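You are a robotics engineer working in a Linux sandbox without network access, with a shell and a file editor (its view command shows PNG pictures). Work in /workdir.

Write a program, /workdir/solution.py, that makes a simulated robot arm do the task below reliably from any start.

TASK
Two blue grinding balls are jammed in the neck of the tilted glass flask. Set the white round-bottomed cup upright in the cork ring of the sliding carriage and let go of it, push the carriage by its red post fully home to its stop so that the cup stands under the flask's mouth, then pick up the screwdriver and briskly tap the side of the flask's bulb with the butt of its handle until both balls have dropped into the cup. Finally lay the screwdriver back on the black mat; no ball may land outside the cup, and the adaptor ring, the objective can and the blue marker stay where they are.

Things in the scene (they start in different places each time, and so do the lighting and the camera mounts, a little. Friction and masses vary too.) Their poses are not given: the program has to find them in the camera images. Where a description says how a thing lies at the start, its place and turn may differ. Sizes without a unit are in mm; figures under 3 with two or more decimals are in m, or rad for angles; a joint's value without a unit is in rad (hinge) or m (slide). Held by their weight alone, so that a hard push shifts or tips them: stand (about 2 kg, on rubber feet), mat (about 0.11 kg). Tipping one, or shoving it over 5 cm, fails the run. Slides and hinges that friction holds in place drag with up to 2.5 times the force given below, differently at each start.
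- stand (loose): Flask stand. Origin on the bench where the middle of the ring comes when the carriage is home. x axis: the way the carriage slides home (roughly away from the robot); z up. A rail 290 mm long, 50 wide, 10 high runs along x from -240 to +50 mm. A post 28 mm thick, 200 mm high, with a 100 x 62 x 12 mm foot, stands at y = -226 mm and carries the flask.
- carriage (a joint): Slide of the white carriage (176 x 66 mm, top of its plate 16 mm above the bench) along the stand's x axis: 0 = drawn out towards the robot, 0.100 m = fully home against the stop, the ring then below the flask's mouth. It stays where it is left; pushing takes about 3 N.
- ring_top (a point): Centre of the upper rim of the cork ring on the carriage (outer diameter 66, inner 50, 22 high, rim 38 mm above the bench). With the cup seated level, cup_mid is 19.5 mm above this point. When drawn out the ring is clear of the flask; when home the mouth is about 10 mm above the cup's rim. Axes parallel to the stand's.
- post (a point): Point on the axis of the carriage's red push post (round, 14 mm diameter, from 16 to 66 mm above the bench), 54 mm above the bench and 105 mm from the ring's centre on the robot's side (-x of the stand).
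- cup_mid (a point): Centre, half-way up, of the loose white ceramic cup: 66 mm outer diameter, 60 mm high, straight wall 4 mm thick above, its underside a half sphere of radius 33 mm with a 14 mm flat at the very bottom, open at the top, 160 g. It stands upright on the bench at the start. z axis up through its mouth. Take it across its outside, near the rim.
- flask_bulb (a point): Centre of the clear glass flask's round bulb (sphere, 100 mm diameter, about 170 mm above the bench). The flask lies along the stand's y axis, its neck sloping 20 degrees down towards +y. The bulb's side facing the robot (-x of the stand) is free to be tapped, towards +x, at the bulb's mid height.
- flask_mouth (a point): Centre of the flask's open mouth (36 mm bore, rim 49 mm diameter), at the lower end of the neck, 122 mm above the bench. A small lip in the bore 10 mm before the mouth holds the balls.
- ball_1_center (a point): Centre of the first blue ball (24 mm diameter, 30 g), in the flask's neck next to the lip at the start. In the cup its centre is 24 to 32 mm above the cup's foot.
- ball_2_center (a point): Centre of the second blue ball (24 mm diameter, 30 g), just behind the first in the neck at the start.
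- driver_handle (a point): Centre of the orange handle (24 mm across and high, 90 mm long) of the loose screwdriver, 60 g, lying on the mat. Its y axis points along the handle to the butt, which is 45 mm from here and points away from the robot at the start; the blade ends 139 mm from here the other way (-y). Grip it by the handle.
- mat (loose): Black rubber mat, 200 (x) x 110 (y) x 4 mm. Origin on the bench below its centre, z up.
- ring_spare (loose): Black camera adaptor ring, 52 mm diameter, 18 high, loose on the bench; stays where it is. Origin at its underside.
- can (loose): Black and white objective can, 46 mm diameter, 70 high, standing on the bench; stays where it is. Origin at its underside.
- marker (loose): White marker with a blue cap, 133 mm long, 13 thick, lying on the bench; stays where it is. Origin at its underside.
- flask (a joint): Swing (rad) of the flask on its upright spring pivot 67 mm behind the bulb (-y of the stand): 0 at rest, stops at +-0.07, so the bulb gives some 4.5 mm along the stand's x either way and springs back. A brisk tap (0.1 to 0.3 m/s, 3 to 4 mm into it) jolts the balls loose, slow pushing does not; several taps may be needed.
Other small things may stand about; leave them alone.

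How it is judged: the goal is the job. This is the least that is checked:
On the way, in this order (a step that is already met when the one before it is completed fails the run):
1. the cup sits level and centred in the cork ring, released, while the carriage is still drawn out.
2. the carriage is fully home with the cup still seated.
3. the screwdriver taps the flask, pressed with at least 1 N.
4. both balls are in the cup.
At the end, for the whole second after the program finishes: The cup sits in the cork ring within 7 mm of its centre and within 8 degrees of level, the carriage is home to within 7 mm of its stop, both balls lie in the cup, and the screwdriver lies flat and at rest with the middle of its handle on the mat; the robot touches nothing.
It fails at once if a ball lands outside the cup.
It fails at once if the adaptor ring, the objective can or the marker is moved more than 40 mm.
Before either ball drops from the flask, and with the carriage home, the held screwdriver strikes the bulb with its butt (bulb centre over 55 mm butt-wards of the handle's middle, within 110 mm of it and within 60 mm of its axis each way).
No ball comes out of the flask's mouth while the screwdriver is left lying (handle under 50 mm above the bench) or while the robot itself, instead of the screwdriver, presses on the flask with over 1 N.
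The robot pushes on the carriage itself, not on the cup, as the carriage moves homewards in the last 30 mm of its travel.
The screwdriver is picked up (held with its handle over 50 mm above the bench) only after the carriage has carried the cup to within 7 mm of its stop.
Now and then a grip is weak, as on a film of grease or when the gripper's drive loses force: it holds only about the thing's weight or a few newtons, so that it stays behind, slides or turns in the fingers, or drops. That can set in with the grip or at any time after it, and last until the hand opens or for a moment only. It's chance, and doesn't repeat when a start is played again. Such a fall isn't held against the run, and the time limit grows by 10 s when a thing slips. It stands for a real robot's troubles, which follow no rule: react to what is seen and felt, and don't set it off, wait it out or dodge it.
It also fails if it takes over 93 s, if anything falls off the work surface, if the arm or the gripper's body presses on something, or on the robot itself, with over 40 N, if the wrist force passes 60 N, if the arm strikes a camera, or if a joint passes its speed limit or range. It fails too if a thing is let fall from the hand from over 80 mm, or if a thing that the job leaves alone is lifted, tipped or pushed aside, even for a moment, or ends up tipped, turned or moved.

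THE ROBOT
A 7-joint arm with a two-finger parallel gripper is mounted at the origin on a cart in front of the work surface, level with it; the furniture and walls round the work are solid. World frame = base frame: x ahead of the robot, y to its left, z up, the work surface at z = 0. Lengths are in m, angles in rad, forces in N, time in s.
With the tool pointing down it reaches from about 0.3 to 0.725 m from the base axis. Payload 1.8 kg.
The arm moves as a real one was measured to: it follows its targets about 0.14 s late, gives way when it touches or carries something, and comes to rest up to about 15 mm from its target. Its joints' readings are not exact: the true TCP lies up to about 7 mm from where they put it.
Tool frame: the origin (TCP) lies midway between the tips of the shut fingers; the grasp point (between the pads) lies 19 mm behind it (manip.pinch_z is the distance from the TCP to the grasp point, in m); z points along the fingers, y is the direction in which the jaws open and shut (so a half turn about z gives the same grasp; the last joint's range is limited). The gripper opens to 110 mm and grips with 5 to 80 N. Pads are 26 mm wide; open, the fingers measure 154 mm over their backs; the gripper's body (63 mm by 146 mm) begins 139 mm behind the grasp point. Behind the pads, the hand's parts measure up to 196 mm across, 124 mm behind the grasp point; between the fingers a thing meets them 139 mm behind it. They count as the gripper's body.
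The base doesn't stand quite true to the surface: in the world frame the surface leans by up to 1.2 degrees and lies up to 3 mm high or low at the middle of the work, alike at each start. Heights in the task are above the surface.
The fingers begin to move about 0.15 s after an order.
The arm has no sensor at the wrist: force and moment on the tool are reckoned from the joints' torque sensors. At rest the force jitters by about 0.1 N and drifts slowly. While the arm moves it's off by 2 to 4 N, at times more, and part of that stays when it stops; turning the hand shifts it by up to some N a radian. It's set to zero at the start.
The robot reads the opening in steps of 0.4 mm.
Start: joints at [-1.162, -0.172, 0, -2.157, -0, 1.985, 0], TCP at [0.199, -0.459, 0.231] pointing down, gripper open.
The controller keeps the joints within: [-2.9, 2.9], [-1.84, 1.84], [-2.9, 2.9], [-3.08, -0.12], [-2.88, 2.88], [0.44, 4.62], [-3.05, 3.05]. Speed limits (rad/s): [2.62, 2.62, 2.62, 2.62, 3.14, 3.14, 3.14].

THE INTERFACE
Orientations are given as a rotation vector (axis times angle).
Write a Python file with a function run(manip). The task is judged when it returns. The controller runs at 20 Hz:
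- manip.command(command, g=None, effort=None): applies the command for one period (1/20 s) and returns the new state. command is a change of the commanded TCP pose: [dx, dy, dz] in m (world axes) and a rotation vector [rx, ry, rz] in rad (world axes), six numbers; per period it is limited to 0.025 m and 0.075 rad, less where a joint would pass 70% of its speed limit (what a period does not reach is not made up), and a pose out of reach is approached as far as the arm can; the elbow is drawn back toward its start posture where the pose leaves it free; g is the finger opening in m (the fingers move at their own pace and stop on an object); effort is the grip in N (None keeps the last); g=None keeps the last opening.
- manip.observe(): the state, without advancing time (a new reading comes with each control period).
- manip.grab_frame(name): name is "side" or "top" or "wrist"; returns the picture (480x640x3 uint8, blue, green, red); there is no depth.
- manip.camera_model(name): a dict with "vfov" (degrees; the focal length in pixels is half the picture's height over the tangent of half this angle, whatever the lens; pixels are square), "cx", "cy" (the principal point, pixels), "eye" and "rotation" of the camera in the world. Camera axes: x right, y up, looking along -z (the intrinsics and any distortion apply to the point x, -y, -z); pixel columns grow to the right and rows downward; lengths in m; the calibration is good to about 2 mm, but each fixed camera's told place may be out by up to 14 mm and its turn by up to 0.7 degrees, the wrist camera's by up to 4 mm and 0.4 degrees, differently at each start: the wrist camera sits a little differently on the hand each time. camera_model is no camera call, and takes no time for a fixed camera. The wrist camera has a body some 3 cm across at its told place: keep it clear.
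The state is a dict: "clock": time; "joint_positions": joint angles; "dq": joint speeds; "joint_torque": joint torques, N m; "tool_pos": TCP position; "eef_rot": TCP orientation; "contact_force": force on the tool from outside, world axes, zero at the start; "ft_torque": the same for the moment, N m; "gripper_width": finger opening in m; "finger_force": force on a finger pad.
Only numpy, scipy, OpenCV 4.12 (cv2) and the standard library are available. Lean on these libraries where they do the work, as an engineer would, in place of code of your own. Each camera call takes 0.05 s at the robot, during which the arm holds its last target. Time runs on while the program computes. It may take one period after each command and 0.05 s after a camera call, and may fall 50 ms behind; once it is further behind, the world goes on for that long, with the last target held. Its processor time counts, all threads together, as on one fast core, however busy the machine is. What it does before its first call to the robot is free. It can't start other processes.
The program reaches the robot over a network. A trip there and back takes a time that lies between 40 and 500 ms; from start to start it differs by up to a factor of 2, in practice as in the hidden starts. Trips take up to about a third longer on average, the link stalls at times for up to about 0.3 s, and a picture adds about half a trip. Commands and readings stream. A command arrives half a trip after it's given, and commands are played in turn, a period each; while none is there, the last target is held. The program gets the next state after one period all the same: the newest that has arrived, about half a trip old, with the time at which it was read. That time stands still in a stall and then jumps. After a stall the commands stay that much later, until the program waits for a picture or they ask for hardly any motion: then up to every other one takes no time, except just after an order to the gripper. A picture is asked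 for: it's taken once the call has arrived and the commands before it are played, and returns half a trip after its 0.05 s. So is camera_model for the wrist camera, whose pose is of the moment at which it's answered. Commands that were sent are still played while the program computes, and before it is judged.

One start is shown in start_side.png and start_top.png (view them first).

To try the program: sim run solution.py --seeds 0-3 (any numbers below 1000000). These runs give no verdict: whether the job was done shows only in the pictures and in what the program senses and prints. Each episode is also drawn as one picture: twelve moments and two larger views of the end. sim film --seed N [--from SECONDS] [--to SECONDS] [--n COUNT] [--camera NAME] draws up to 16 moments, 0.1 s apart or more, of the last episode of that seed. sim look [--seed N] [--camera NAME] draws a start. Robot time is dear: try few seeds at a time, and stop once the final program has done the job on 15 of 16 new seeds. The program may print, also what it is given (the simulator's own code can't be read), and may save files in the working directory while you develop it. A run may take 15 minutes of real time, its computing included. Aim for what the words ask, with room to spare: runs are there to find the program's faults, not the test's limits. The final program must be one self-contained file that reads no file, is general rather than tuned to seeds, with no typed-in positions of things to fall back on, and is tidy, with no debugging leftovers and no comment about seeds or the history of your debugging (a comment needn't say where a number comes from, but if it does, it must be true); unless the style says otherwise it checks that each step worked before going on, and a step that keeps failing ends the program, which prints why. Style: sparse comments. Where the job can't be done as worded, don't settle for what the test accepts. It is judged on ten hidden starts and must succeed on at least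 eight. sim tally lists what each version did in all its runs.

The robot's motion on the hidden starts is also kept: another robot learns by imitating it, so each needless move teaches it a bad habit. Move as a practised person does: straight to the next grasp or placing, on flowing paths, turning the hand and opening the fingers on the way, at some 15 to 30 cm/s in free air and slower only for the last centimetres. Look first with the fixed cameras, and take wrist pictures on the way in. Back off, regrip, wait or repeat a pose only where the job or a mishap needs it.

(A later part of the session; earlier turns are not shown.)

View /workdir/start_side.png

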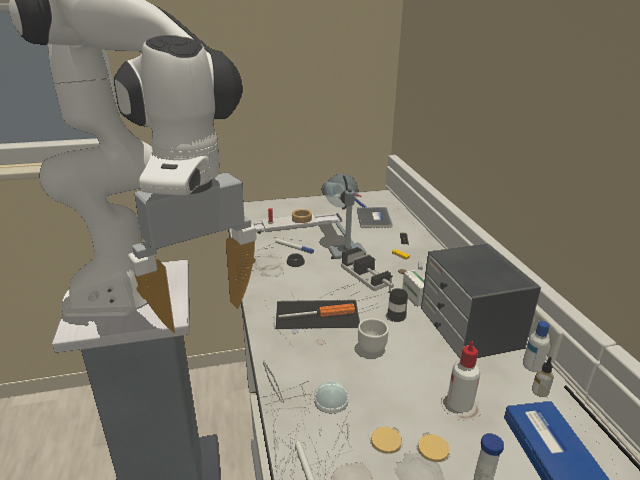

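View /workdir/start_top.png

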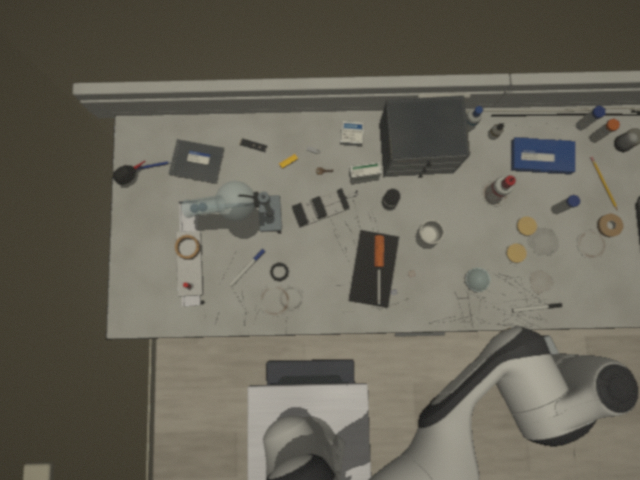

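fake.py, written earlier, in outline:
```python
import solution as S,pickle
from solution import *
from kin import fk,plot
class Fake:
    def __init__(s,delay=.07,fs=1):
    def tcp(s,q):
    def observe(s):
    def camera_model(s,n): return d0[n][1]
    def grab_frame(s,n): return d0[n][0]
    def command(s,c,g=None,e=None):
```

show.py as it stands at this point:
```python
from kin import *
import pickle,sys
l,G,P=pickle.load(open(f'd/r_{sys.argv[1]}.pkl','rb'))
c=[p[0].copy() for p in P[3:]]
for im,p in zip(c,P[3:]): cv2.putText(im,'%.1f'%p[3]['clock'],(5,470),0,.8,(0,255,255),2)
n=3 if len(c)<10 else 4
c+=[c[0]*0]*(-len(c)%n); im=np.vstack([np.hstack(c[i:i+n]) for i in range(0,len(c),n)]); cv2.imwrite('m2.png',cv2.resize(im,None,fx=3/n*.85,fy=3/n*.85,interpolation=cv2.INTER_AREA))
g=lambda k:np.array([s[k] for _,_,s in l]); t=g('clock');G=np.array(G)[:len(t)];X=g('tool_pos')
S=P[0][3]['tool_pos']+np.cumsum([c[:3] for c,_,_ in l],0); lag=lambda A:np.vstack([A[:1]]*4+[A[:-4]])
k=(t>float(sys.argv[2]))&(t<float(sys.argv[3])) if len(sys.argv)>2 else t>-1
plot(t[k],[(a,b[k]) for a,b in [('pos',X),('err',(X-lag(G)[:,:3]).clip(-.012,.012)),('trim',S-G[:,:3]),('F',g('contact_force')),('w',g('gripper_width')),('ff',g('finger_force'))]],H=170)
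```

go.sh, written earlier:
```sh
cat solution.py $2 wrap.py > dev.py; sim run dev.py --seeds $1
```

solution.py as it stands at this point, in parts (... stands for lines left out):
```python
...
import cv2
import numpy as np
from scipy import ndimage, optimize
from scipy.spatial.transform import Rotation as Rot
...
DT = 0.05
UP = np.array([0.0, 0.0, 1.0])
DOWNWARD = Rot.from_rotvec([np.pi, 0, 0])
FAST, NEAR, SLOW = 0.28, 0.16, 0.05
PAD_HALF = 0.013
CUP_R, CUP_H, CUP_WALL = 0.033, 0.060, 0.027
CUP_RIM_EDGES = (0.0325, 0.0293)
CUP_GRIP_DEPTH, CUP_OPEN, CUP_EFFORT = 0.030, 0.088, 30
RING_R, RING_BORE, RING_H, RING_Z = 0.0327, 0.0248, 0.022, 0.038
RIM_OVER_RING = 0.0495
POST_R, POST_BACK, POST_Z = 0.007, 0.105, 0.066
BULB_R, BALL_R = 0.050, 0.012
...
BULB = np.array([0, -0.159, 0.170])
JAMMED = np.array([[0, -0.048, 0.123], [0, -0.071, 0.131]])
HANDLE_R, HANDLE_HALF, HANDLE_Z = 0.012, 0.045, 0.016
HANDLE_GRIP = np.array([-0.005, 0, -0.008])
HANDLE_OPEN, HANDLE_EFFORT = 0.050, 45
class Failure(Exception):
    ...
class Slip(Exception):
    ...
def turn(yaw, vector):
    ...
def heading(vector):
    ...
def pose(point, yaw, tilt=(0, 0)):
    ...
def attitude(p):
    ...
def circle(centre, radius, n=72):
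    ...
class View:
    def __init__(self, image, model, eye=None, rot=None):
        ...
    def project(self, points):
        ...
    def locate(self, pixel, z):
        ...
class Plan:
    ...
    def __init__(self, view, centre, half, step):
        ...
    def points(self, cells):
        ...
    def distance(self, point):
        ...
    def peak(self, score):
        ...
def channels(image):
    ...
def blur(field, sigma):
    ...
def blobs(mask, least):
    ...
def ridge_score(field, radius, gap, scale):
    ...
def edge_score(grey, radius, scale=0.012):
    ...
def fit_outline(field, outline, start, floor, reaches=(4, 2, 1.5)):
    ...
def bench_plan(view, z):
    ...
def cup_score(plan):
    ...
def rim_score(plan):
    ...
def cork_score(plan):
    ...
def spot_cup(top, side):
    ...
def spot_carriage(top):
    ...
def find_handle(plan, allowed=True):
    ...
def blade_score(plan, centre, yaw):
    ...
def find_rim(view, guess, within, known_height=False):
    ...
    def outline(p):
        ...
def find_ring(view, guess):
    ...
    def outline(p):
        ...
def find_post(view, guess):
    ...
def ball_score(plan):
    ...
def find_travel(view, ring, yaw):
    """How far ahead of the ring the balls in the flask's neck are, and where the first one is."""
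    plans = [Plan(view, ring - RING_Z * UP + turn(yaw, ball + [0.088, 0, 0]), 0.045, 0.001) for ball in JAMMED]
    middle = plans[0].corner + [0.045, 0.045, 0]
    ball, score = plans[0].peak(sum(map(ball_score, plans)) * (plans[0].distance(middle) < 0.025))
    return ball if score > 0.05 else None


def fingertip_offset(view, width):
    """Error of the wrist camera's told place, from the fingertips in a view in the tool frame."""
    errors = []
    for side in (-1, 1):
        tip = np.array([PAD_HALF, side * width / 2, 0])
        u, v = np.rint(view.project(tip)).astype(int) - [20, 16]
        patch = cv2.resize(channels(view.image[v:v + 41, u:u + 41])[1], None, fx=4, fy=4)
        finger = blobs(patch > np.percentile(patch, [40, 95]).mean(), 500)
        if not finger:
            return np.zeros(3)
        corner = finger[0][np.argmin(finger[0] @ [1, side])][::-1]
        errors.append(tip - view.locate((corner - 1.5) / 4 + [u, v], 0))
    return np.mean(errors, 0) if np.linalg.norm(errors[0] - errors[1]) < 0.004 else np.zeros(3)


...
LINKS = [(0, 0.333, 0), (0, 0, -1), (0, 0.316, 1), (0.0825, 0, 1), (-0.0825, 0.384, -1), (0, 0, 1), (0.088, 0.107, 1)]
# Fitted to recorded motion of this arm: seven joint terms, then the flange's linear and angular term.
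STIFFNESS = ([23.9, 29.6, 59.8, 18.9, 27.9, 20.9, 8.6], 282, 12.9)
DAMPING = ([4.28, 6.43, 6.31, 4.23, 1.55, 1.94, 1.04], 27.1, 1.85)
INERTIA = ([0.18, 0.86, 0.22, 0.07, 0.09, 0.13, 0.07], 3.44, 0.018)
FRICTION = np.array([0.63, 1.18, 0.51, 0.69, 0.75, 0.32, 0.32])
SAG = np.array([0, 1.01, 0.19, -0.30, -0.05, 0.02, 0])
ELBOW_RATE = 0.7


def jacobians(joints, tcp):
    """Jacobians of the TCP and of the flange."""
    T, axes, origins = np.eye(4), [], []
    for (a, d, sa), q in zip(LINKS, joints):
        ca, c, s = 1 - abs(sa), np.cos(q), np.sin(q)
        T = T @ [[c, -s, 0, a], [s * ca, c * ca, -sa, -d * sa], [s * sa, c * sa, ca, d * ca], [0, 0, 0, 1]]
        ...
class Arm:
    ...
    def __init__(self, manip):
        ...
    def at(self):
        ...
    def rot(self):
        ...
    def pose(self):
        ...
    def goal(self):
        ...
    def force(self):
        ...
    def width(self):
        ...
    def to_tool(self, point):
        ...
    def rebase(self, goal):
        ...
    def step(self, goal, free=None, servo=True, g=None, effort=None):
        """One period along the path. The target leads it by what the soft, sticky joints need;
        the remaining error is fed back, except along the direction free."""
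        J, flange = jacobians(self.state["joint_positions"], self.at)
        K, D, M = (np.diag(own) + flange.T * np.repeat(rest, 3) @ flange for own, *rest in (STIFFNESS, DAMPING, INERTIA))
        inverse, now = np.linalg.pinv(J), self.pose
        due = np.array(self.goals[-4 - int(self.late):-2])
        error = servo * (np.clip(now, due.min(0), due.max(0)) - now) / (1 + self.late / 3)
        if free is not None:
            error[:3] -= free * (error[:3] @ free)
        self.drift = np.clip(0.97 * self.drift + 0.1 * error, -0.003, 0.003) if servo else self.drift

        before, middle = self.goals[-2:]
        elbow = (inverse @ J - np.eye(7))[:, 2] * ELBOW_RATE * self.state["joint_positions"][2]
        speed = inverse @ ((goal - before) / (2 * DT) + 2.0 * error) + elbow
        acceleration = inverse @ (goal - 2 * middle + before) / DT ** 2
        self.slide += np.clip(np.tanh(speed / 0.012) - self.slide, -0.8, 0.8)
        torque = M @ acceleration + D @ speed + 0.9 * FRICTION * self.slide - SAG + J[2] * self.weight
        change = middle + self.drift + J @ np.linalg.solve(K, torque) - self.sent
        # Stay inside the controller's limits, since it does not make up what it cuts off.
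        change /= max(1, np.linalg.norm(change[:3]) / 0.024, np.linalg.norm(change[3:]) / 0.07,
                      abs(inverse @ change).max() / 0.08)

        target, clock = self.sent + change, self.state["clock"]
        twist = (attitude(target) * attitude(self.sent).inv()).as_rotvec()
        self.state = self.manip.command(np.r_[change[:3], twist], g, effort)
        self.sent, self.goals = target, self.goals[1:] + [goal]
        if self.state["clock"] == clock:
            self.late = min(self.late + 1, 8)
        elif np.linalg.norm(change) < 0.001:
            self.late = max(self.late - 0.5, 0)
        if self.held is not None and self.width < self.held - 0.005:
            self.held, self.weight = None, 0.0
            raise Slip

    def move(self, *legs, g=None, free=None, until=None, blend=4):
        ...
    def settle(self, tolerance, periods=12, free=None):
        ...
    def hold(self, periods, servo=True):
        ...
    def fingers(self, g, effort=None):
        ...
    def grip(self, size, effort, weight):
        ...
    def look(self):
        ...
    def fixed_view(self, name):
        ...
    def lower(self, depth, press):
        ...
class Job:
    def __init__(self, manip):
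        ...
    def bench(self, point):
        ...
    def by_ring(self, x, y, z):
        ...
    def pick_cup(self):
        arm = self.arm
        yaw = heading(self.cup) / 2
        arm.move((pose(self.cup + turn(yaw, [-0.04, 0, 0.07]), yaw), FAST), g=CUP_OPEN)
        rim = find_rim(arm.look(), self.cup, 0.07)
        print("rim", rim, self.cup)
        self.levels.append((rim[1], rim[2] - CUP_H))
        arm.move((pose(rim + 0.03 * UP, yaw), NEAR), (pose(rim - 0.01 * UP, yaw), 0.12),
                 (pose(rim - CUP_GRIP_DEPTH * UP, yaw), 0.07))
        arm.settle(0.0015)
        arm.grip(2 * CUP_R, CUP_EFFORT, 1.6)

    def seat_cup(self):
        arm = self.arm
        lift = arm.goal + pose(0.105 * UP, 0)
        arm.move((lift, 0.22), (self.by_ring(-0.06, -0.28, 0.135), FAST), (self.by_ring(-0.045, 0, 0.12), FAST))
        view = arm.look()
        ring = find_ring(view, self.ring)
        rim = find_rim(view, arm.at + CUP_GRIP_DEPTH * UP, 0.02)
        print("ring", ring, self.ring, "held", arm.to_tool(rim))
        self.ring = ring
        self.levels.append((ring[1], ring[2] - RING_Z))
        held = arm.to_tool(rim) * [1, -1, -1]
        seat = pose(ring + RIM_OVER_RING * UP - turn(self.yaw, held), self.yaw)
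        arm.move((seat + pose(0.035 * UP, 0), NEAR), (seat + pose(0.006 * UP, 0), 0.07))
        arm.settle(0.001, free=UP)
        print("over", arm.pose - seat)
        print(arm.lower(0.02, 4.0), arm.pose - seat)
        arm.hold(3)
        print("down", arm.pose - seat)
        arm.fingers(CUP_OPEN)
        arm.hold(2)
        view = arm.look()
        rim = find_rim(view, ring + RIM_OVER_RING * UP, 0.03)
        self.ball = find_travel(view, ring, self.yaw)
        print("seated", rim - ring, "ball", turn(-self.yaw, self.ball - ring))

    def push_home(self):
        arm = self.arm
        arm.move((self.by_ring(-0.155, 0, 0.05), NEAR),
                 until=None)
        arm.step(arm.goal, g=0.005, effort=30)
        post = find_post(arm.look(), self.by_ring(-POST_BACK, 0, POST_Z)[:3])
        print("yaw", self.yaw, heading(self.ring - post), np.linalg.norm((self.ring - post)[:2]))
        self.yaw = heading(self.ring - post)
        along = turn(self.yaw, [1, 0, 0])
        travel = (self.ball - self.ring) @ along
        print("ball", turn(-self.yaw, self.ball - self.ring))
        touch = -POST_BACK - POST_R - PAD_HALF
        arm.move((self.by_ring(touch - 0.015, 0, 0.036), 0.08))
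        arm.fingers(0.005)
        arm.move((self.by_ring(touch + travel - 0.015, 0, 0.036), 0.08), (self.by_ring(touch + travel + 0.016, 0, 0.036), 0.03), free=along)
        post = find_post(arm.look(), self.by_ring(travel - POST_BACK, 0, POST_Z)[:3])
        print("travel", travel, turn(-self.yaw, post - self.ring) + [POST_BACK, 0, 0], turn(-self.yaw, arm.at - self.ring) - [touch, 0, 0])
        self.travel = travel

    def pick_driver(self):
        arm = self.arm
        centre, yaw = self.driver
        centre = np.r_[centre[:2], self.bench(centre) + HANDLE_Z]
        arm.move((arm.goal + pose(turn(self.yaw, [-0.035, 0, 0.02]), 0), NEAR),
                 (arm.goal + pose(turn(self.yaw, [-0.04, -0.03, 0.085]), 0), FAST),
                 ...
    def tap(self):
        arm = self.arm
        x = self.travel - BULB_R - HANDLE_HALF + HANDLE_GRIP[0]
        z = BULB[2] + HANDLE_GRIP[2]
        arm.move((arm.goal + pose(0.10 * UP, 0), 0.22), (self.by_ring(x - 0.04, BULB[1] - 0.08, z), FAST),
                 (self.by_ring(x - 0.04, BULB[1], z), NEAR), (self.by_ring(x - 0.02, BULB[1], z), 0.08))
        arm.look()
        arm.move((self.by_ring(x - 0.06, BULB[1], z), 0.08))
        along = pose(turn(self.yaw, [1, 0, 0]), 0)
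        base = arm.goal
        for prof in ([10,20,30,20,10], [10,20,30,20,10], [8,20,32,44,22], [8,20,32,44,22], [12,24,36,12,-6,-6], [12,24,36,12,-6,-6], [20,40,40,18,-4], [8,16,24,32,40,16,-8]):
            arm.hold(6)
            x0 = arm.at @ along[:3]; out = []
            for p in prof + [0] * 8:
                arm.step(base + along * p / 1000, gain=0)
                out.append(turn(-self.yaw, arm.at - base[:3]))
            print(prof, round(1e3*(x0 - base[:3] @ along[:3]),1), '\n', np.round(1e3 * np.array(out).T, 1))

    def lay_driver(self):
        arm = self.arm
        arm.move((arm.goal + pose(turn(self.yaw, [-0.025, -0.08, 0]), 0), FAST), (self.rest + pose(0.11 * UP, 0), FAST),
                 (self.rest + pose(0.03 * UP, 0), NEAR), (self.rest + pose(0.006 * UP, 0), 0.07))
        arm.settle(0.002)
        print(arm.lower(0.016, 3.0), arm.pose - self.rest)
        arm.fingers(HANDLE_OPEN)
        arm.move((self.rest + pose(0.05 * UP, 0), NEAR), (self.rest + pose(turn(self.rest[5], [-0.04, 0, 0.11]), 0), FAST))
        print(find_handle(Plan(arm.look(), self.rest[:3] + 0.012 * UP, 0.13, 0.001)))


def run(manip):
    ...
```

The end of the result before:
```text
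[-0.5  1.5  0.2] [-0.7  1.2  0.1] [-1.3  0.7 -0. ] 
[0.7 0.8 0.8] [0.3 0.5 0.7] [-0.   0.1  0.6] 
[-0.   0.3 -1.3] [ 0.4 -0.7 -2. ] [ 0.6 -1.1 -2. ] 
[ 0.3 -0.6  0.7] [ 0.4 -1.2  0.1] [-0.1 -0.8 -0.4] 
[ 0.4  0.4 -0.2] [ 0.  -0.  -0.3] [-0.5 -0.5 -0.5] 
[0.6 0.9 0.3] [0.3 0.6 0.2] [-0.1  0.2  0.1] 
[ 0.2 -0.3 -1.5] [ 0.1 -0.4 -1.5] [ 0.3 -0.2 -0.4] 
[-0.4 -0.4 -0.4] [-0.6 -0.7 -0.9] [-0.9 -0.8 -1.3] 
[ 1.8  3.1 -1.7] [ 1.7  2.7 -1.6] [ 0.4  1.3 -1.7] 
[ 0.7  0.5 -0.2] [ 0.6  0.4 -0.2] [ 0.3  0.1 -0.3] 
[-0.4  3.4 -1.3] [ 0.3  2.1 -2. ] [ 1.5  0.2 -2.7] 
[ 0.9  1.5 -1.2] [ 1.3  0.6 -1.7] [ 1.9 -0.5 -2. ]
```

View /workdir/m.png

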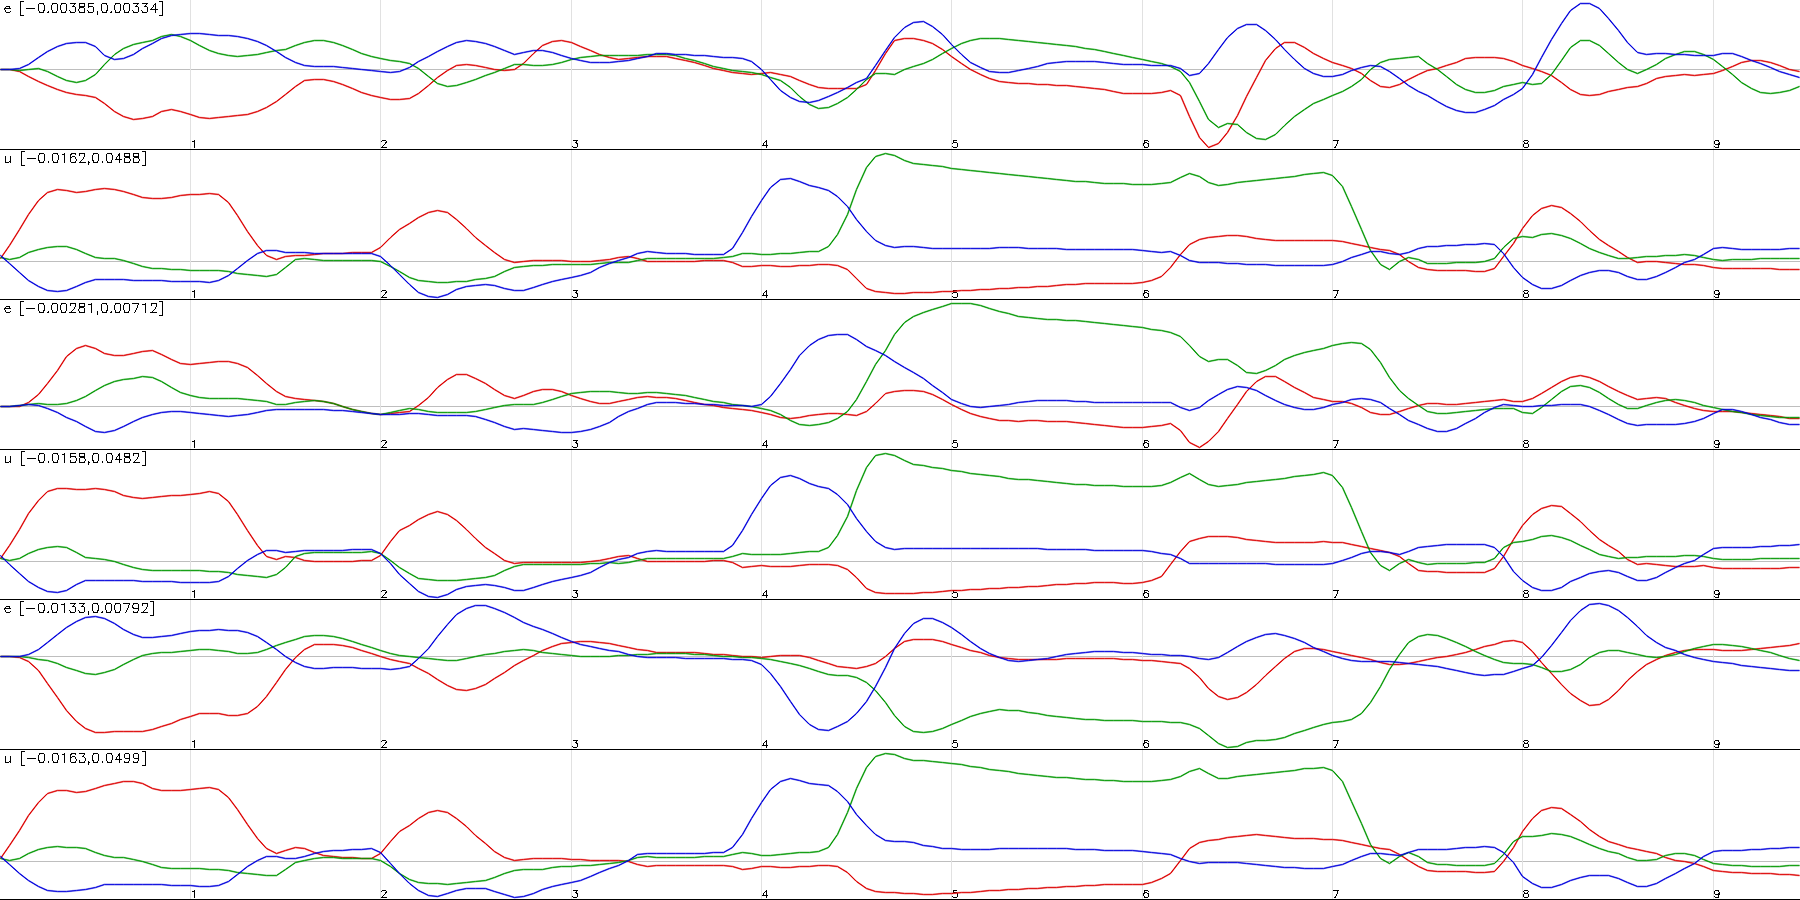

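```bash
cd /workdir; python3 - <<'E'
s=open('solution.py').read()
s=s.replace("self.goals[-4 - int","self.goals[-5 - int").replace("error = servo * (np.clip(now, due.min(0), due.max(0)) - now) /","error = servo * (np.clip(now, due.min(0), due.max(0)) - now) * ERROR_WEIGHT /").replace("2.0 * error","3.0 * error").replace("ELBOW_RATE = 0.7\n","ELBOW_RATE = 0.7\nERROR_WEIGHT = np.repeat([1.0, 0.25], 3)\n")
open('solution.py','w').write(s)
E
python3 fake.py; cat > t9.py <<'E'
from fake import *
for prof in ([1.5,5,10.5,17.5,24,24,17,10,5,1.5,0],[1.5,5,11,19,27,26,16,8,3,0],[1,4,9,16,24,29,21,11,4,0],[2,6,12,20,26,20,10,3,0],[2,6.5,13,21,24,14,5,0]):
  print(prof)
  for x,y,yaw in ((.43,.22,-.05),(.55,.18,.3)):
    m=Fake(.07,1);a=Arm(m);u=turn(yaw,[1,0,0]);b=pose([x,y,.17],yaw)
    a.move((pose([.5,-.2,.1],0),.28));a.hold(20);a.move((b-pose(u*.02,0),.28),(b,.08));a.hold(5);o=[]
    for k in range(3):
        m.fine=[]
        for p in prof+[0]: a.step(b+pose(u*p/1e3,0),servo=False)
        a.hold(7);F=turn(-yaw,np.array(m.fine)-b[:3])*1e3;i=F[:,0].argmax();v=np.gradient(F[:,0])/.00625
        o+=[F[0,0],*F[i],np.interp(F[i,0]-3.5,F[:i,0],v[:i])]
    print(np.array(o))
E
python3 t9.py
```

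```text
[-0.5  1.4  0.2] [-0.8  1.   0.1] [-1.2  0.1  0.3] 
[0.4 0.6 0.7] [0.1 0.3 0.6] [-0.2  0.   0.5] 
[-0.2  0.2 -1.2] [ 0.3 -0.8 -2. ] [ 0.5 -1.3 -2.1] 
[ 0.1 -0.4  1. ] [ 0.4 -1.3  0.5] [-0.1 -1.  -0. ] 
[ 0.4  0.4 -0.2] [-0.1 -0.1 -0.3] [-0.6 -0.5 -0.5] 
[0.3 0.5 0.2] [-0.   0.2  0.1] [-0.3 -0.  -0. ] 
[ 0.1 -0.4 -1.5] [ 0.1 -0.5 -1.5] [ 0.3 -0.3 -0.4] 
[-0.4 -0.5 -0.3] [-0.6 -0.8 -0.9] [-0.4 -0.5 -0.9] 
[-1.8  2.9  0.8] [-1.1  2.1  0.8] [-0.4  0.6  0.8] 
[0.7 0.8 1.5] [0.3 0.4 1.4] [-0.2 -0.1  1.3] 
[-0.7  0.4 -0.9] [ 0.3 -0.4 -1.1] [ 0.7 -1.4 -2. ] 
[0.3 0.8 2. ] [ 0.9 -0.4  1.2] [ 1.3 -1.3  0.2] 
[1.5, 5, 10.5, 17.5, 24, 24, 17, 10, 5, 1.5, 0]
[ -0.1  25.    1.3   0.8 107.1   0.7  22.7   0.3   2.1 107.4   0.6  22.4  -0.8   2.3 109.6]
[  0.2  24.8   0.5   1.7 105.7  -0.6  23.2   0.6   2.5 105.7  -0.8  22.7   0.6   2.4 105.5]
[1.5, 5, 11, 19, 27, 26, 16, 8, 3, 0]
[ -0.1  29.1   1.7   0.9 115.3  -1.9  25.8  -0.3   3.4 119.5  -2.2  26.5  -1.6   3.5 118.3]
[  0.2  29.5   0.9   1.7 113.   -2.8  25.9   0.3   3.7 113.   -3.3  26.4   0.1   3.8 112. ]
[1, 4, 9, 16, 24, 29, 21, 11, 4, 0]
[ -0.1  28.1   1.2   1.1 111.5  -0.1  24.6  -0.3   3.4 113.5  -1.1  24.8  -1.2   3.6 112.8]
[  0.2  28.1   0.6   2.  109.4  -1.9  24.3   0.2   4.1 109.4  -2.5  24.8   0.    4.  108.3]
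[2, 6, 12, 20, 26, 20, 10, 3, 0]
[ -0.1  25.9   1.3   1.  111.   -0.6  21.4  -0.5   4.  113.5  -1.6  22.6  -0.9   3.8 111.7]
[  0.2  25.8   0.8   2.  108.9  -2.1  21.7   0.1   4.9 109.2  -2.5  22.4  -0.1   4.7 107.8]
[2, 6.5, 13, 21, 24, 14, 5, 0]
[ -0.1  24.7   1.7   0.8 112.   -0.4  19.7  -0.6   4.5 115.   -0.7  20.5  -1.    4.8 112.6]
[  0.2  24.7   0.9   1.6 110.2  -1.1  19.9  -0.2   5.2 111.2  -1.3  20.4  -0.4   5.8 109.9]
```

```bash
cd /workdir; sed -i 's/^for prof in .*/for prof in ([.2,.8,2.5,6,11.5,18.5,25,23,16,10,5,1.5,0],[.2,.6,2,5,10,17,24,23,15,9,4,1,0],[.2,.6,2,5,10,17,25,25,16,10,5,2,0]):/' t9.py; sed -i 's|max() / 0.08)|max() / 0.085)|' solution.py; python3 t9.py
```

```text
[0.2, 0.8, 2.5, 6, 11.5, 18.5, 25, 23, 16, 10, 5, 1.5, 0]
[ -0.1  25.7   1.3   0.8 108.9   0.7  23.9   0.5   1.7 108.8   0.6  23.9  -1.    1.9 111.5]
[  0.2  26.1   0.6   1.2 105.9  -1.   24.4   0.6   2.  106.2  -1.4  23.9   0.3   2.3 106. ]
[0.2, 0.6, 2, 5, 10, 17, 24, 23, 15, 9, 4, 1, 0]
[ -0.1  25.3   1.4   0.8 110.4  -0.4  23.1   0.5   2.  111.3  -0.7  23.2  -1.    2.2 112.6]
[  0.2  25.8   0.7   1.2 107.3  -1.6  23.6   0.6   2.3 107.8  -2.3  23.    0.3   2.6 107.8]
[0.2, 0.6, 2, 5, 10, 17, 25, 25, 16, 10, 5, 2, 0]
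[ -0.1  27.6   1.6   0.7 114.6  -1.2  25.    0.3   2.3 118.   -1.5  25.   -1.1   2.5 117.5]
[  0.2  28.5   1.    1.  111.4  -2.1  25.7   0.7   2.4 112.1  -2.8  25.4   0.3   2.8 112. ]
```

```bash
cd /workdir; python3 - <<'E'
s=open('solution.py').read()
s=s.replace('''def fingertip_offset''','''def find_bulb(view, guess, yaw):
    """Centre of the bulb, from the tinted outline of the side that faces the robot."""
    def outline(p):
        axis = np.r_[p, guess[2]] - view.eye
        shrink = 1 - BULB_R ** 2 / (axis @ axis)
        across = np.cross(axis, turn(yaw, [1, 0, 0]))
        basis = [v / np.linalg.norm(v) for v in (np.cross(axis, across), across)]
        a = np.linspace(-1.1, 1.1, 60)
        return [view.project(view.eye + shrink * axis + BULB_R * shrink ** 0.5 * np.c_[np.cos(a), np.sin(a)] @ basis)]

    centre, share = fit_outline(-blur(channels(view.image)[2], 1.2), outline, guess[:2], 0.006, (12, 6, 3))
    print("bulb share", share, turn(-yaw, np.r_[centre, guess[2]] - guess))
    return np.r_[centre, guess[2]] if share > 0.5 else None


def find_butt(view, tcp, yaw):
    """Middle of the held screwdriver's butt."""
    plan = Plan(view, tcp + turn(yaw, [0.055, 0, 0]), 0.05, 0.0005)
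    for cells in blobs((plan.red > 0.3) & (plan.distance(tcp + turn(yaw, [0.065, 0, 0])) < 0.042), 300):
        points = turn(-yaw, plan.points(cells) - tcp)
        return tcp + turn(yaw, [np.percentile(points[:, 0], 99), np.median(points[:, 1]), -HANDLE_GRIP[2]])
    return None


def fingertip_offset''')
a=s.index("        arm.look()\n        arm.move((self.by_ring(x - 0.06");b=s.index("    def lay_driver")
s=s[:a]+'''        along = turn(self.yaw, [1, 0, 0])
        for n in range(5):
            view = arm.look()
            guess = self.by_ring(self.travel, *BULB[1:])[:3]
            bulb = find_bulb(view, guess, self.yaw)
            butt = find_butt(view, arm.at, self.yaw)
            print("butt", arm.to_tool(butt))
            touch = pose(guess - BULB_R * along - (butt - arm.at), self.yaw)
            base = touch + pose(along * (0.004 - (0.028 if n == 0 else 0.026)), 0)
            start = arm.goal; out = []; f0 = arm.force
            for k, p in enumerate([.2, .6, 2, 5, 10, 17, 25, 25, 16, 10, 5, 2, 0, 0]):
                arm.step(base + (start - base) * max(0, 1 - (k + 1) / 5) + pose(along * p / 1000, 0), servo=False)
                out.append(np.r_[1e3 * turn(-self.yaw, arm.at - touch[:3]), (f0 - arm.force) @ along])
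            print(np.round(np.array(out).T, 1))
            arm.hold(8)

'''+s[b:]
s=s.replace("x - 0.02, BULB","x - 0.023, BULB")
a=s.index("        arm.move((self.by_ring(touch + travel - 0.015");b=s.index("        post = find_post(arm.look(), self.by_ring(travel")
s=s[:a]+'''        trail, idle = [], arm.force @ along

        def stopped():
            gone = (arm.at - self.ring) @ along - touch
            trail.append((arm.state["clock"], gone))
            earlier = np.interp(trail[-1][0] - 0.25, *zip(*trail))
            return (gone > travel - 0.005 and gone - earlier < 0.001) or idle - arm.force @ along > 14

        print(arm.move((self.by_ring(touch + travel, 0, 0.036), 0.09), (self.by_ring(touch + travel + 0.05, 0, 0.036), 0.035),
                 free=along, until=stopped), turn(-self.yaw, arm.goal[:3] - arm.at))
        arm.rebase(pose(arm.at, self.yaw))
'''+s[b:]
open('solution.py','w').write(s)
E
sh go.sh 0; python3 show.py 3075775
```

View /workdir/m2.png

View /workdir/m.png

```text
seed 0: ran (36.51 s, 0.1 s of it while the program computed)
  peaks (forces smoothed over 0.04 s; joint_speed as a share of its limit): {'wrist_N': 10.51, 'joint_speed': 0.3}
  printed:
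    rim [ 0.4902 -0.4147  0.0553] [ 0.4875 -0.41    0.06  ]
    ring [0.5136 0.3431 0.0491] [0.52   0.3425 0.038 ] held [ 0.0002  0.0006 -0.0313]
    over [-0.0002  0.0001  0.0057 -0.0002  0.0018 -0.0019]
    True [ 0.0009 -0.0002 -0.0004 -0.0014 -0.0009 -0.0018]
    down [-0.0002 -0.0006 -0.0016 -0.0032  0.0011 -0.0018]
    seated [ 0.0016 -0.0022  0.0584] ball [ 0.0847 -0.0432  0.085 ]
    yaw -0.0678568228563039 -0.03588393045988841 0.10437274479662578
    ball [ 0.0832 -0.0459  0.085 ]
    True [ 0.021   0.0004 -0.0002]
    travel 0.08324313689210827 [0.0841 0.0002 0.028 ] [ 0.084  -0.0002 -0.0021]
    handle (array([ 0.5766, -0.2394,  0.0189]), np.float64(-0.0053400675685537635)) (array([ 0.5771, -0.2429,  0.016 ]), np.float64(-0.027693733137638787))
    bulb share 0.9833333333333333 [-0.0014  0.0012  0.    ]
    butt [ 0.046  -0.0006 -0.008 ]
    [[-26.8 -26.9 -26.6 -25.7 -24.  -20.9 -16.1  -9.7  -1.3   1.3   0.7  -1.6  -5.3 -10. ]
     [  0.7   0.8   0.7   0.5   0.4   0.5   0.7   1.2   1.7   1.8   1.2   0.9   0.7   0.7]
     [ -0.5  -0.5  -0.4  -0.3  -0.1   0.    0.2   0.5   0.8   0.3  -0.3  -1.4  -2.9  -4.2]
     [ -0.2  -0.1   0.1   0.6   1.    1.1   1.7   1.2   2.4  -2.1   0.3  -0.9  -1.   -0.2]]
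    bulb share 0.95 [-0.001  0.001  0.   ]
    butt [ 0.046  -0.0005 -0.0079]
    [[-24.  -23.9 -24.  -23.8 -22.6 -19.8 -15.1  -8.6  -1.2   2.6   0.8  -1.8  -5.3 -10.4]
     [ -1.2  -1.1  -1.2  -1.3  -1.1  -0.6  -0.    0.5   0.6   0.1  -1.1  -1.3  -0.8  -0.1]
     [  1.8   1.    0.3  -0.2  -0.2  -0.    0.4   0.9   1.4   1.2   0.4  -0.7  -2.   -3.2]
     [  0.2  -0.3  -0.2   0.2   0.6   0.5   0.5   0.4   2.4   0.2   1.1  -0.8  -1.    0.5]]
    bulb share 0.95 [-0.001  0.001  0.   ]
    butt [ 0.046  -0.0005 -0.0079]
    [[-22.1 -22.  -22.1 -22.1 -21.5 -19.3 -15.   -8.6  -1.2   2.6   0.8  -1.9  -5.4  -9.8]
     [ -1.5  -1.4  -1.4  -1.5  -1.4  -1.1  -0.6  -0.3  -0.3  -1.   -2.2  -2.2  -1.6  -0.8]
     [  1.8   1.2   0.8   0.7   0.7   0.9   1.1   1.4   1.7   1.4   0.5  -0.6  -2.   -3. ]
     [ -0.1  -0.1  -0.1   0.1   1.    1.9   2.3   0.5   2.5  -0.2   0.   -1.9  -1.3  -0.9]]
    bulb share 0.95 [-0.0011  0.001   0.    ]
    butt [ 0.046  -0.0006 -0.0079]
    [[-22.2 -22.1 -22.2 -22.2 -21.5 -19.3 -15.   -8.6  -1.1  -1.1  -1.1  -1.1  -1.1  -6.7]
     [ -1.2  -1.2  -1.2  -1.3  -1.3  -1.1  -0.8  -0.7  -0.8  -0.8  -0.8  -0.8  -0.8  -1.8]
     [  1.7   1.1   0.8   0.7   0.8   0.9   1.1   1.4   1.7   1.7   1.7   1.7   1.7   4.1]
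     [  0.3   0.2   0.4   0.9   1.7   1.8   1.8   2.1   3.8   3.8   3.8   3.8   3.8  -0.9]]
    bulb share 1.0 [-0.0014  0.0016  0.    ]
    butt [ 0.046  -0.0005 -0.0082]
    [[-21.2 -21.2 -21.2 -21.1 -20.4 -18.2 -14.   -7.8  -0.7   2.3   2.3   2.3   2.3   2.3]
     [ -0.4  -0.3  -0.3  -0.3  -0.3  -0.3  -0.3  -0.3  -0.5  -0.9  -0.9  -0.9  -0.9  -0.9]
     [ -2.1  -1.9  -1.9  -1.8  -1.5  -1.1  -0.6   0.    0.5   0.4   0.4   0.4   0.4   0.4]
     [  0.2   0.2   0.3   0.7   1.3   2.3   2.5   1.1   1.   -1.2  -1.2  -1.2  -1.2  -1.2]]
    True [ 0.0013 -0.0002 -0.0005 -0.0006  0.0011  0.0049]
    (array([ 0.5811, -0.2399,  0.0189]), np.float64(0.0003841503055155293))
    id 3075775
seed 0 drawn, picture: /workdir/pics/film_23_0.png
1 run
```

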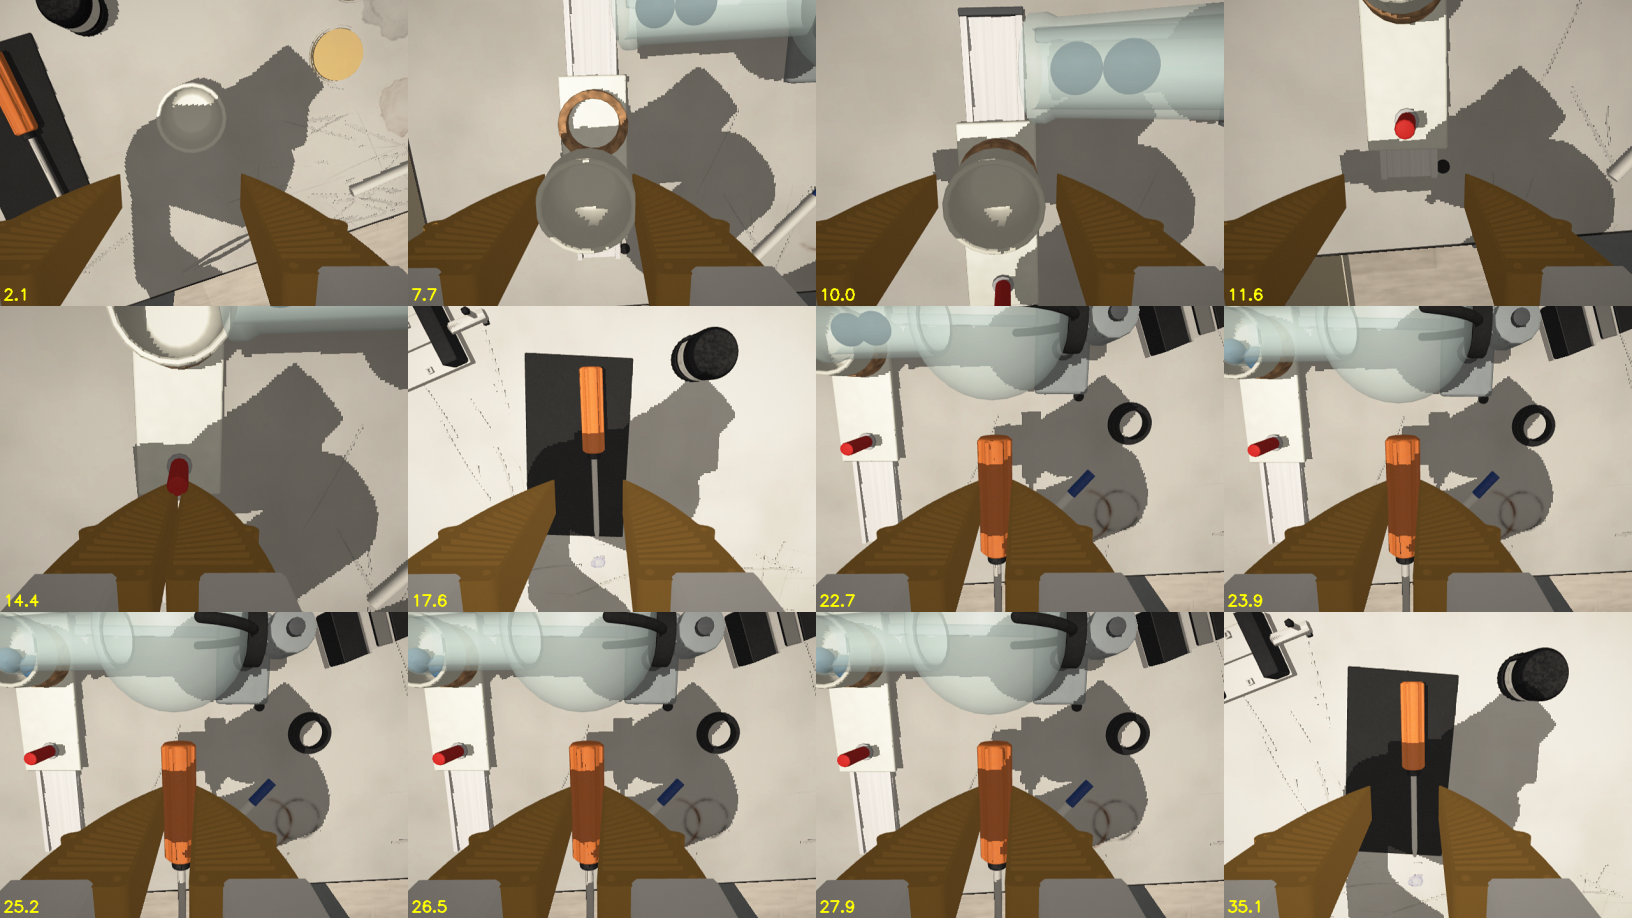

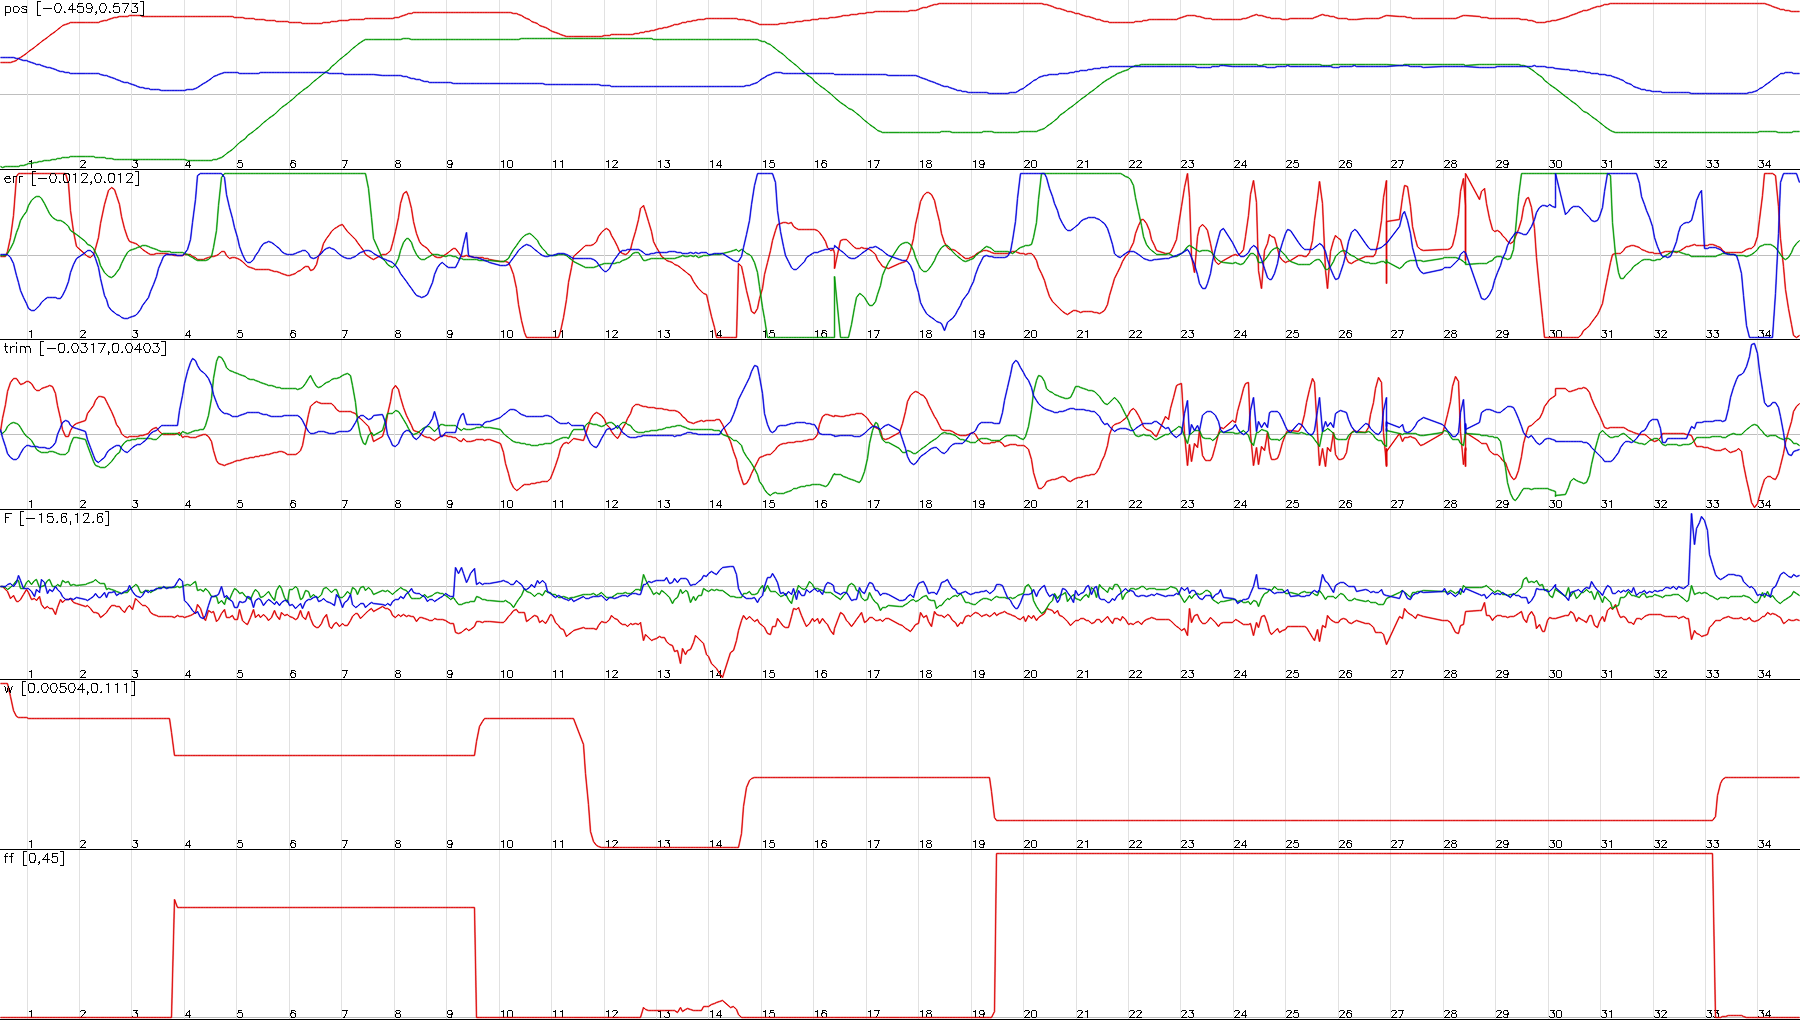

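```bash
cd /workdir; cat > lib.py <<'E'
from solution import *
import pickle,glob
np.set_printoptions(precision=4,suppress=True,linewidth=200)
def views(f):
    V=[]
    for im,e,P,s in pickle.load(open(f,'rb'))[2]:
        v=View.__new__(View);v.image,v.eye,v.P,v.s=im,e,P,s;V.append(v)
    return V
E
python3 - <<'E'
from lib import *
V=views('d/r_3075775.pkl');W=views('d/id_a.pkl')
z=lambda im,f:cv2.resize(im,None,fx=f,fy=f,interpolation=cv2.INTER_CUBIC)
a=np.hstack([z(cv2.convertScaleAbs(v.image[220:420,190:390],alpha=1.6),3) for v in (V[4],V[5],W[5])])
b=np.hstack([z(v.image[0:150,0:200],3) for v in (V[9],V[10],V[13])])
cv2.imwrite('m.png',np.vstack([a,b]))
E
```

View /workdir/m.png

View /workdir/pics/film_23_0.png

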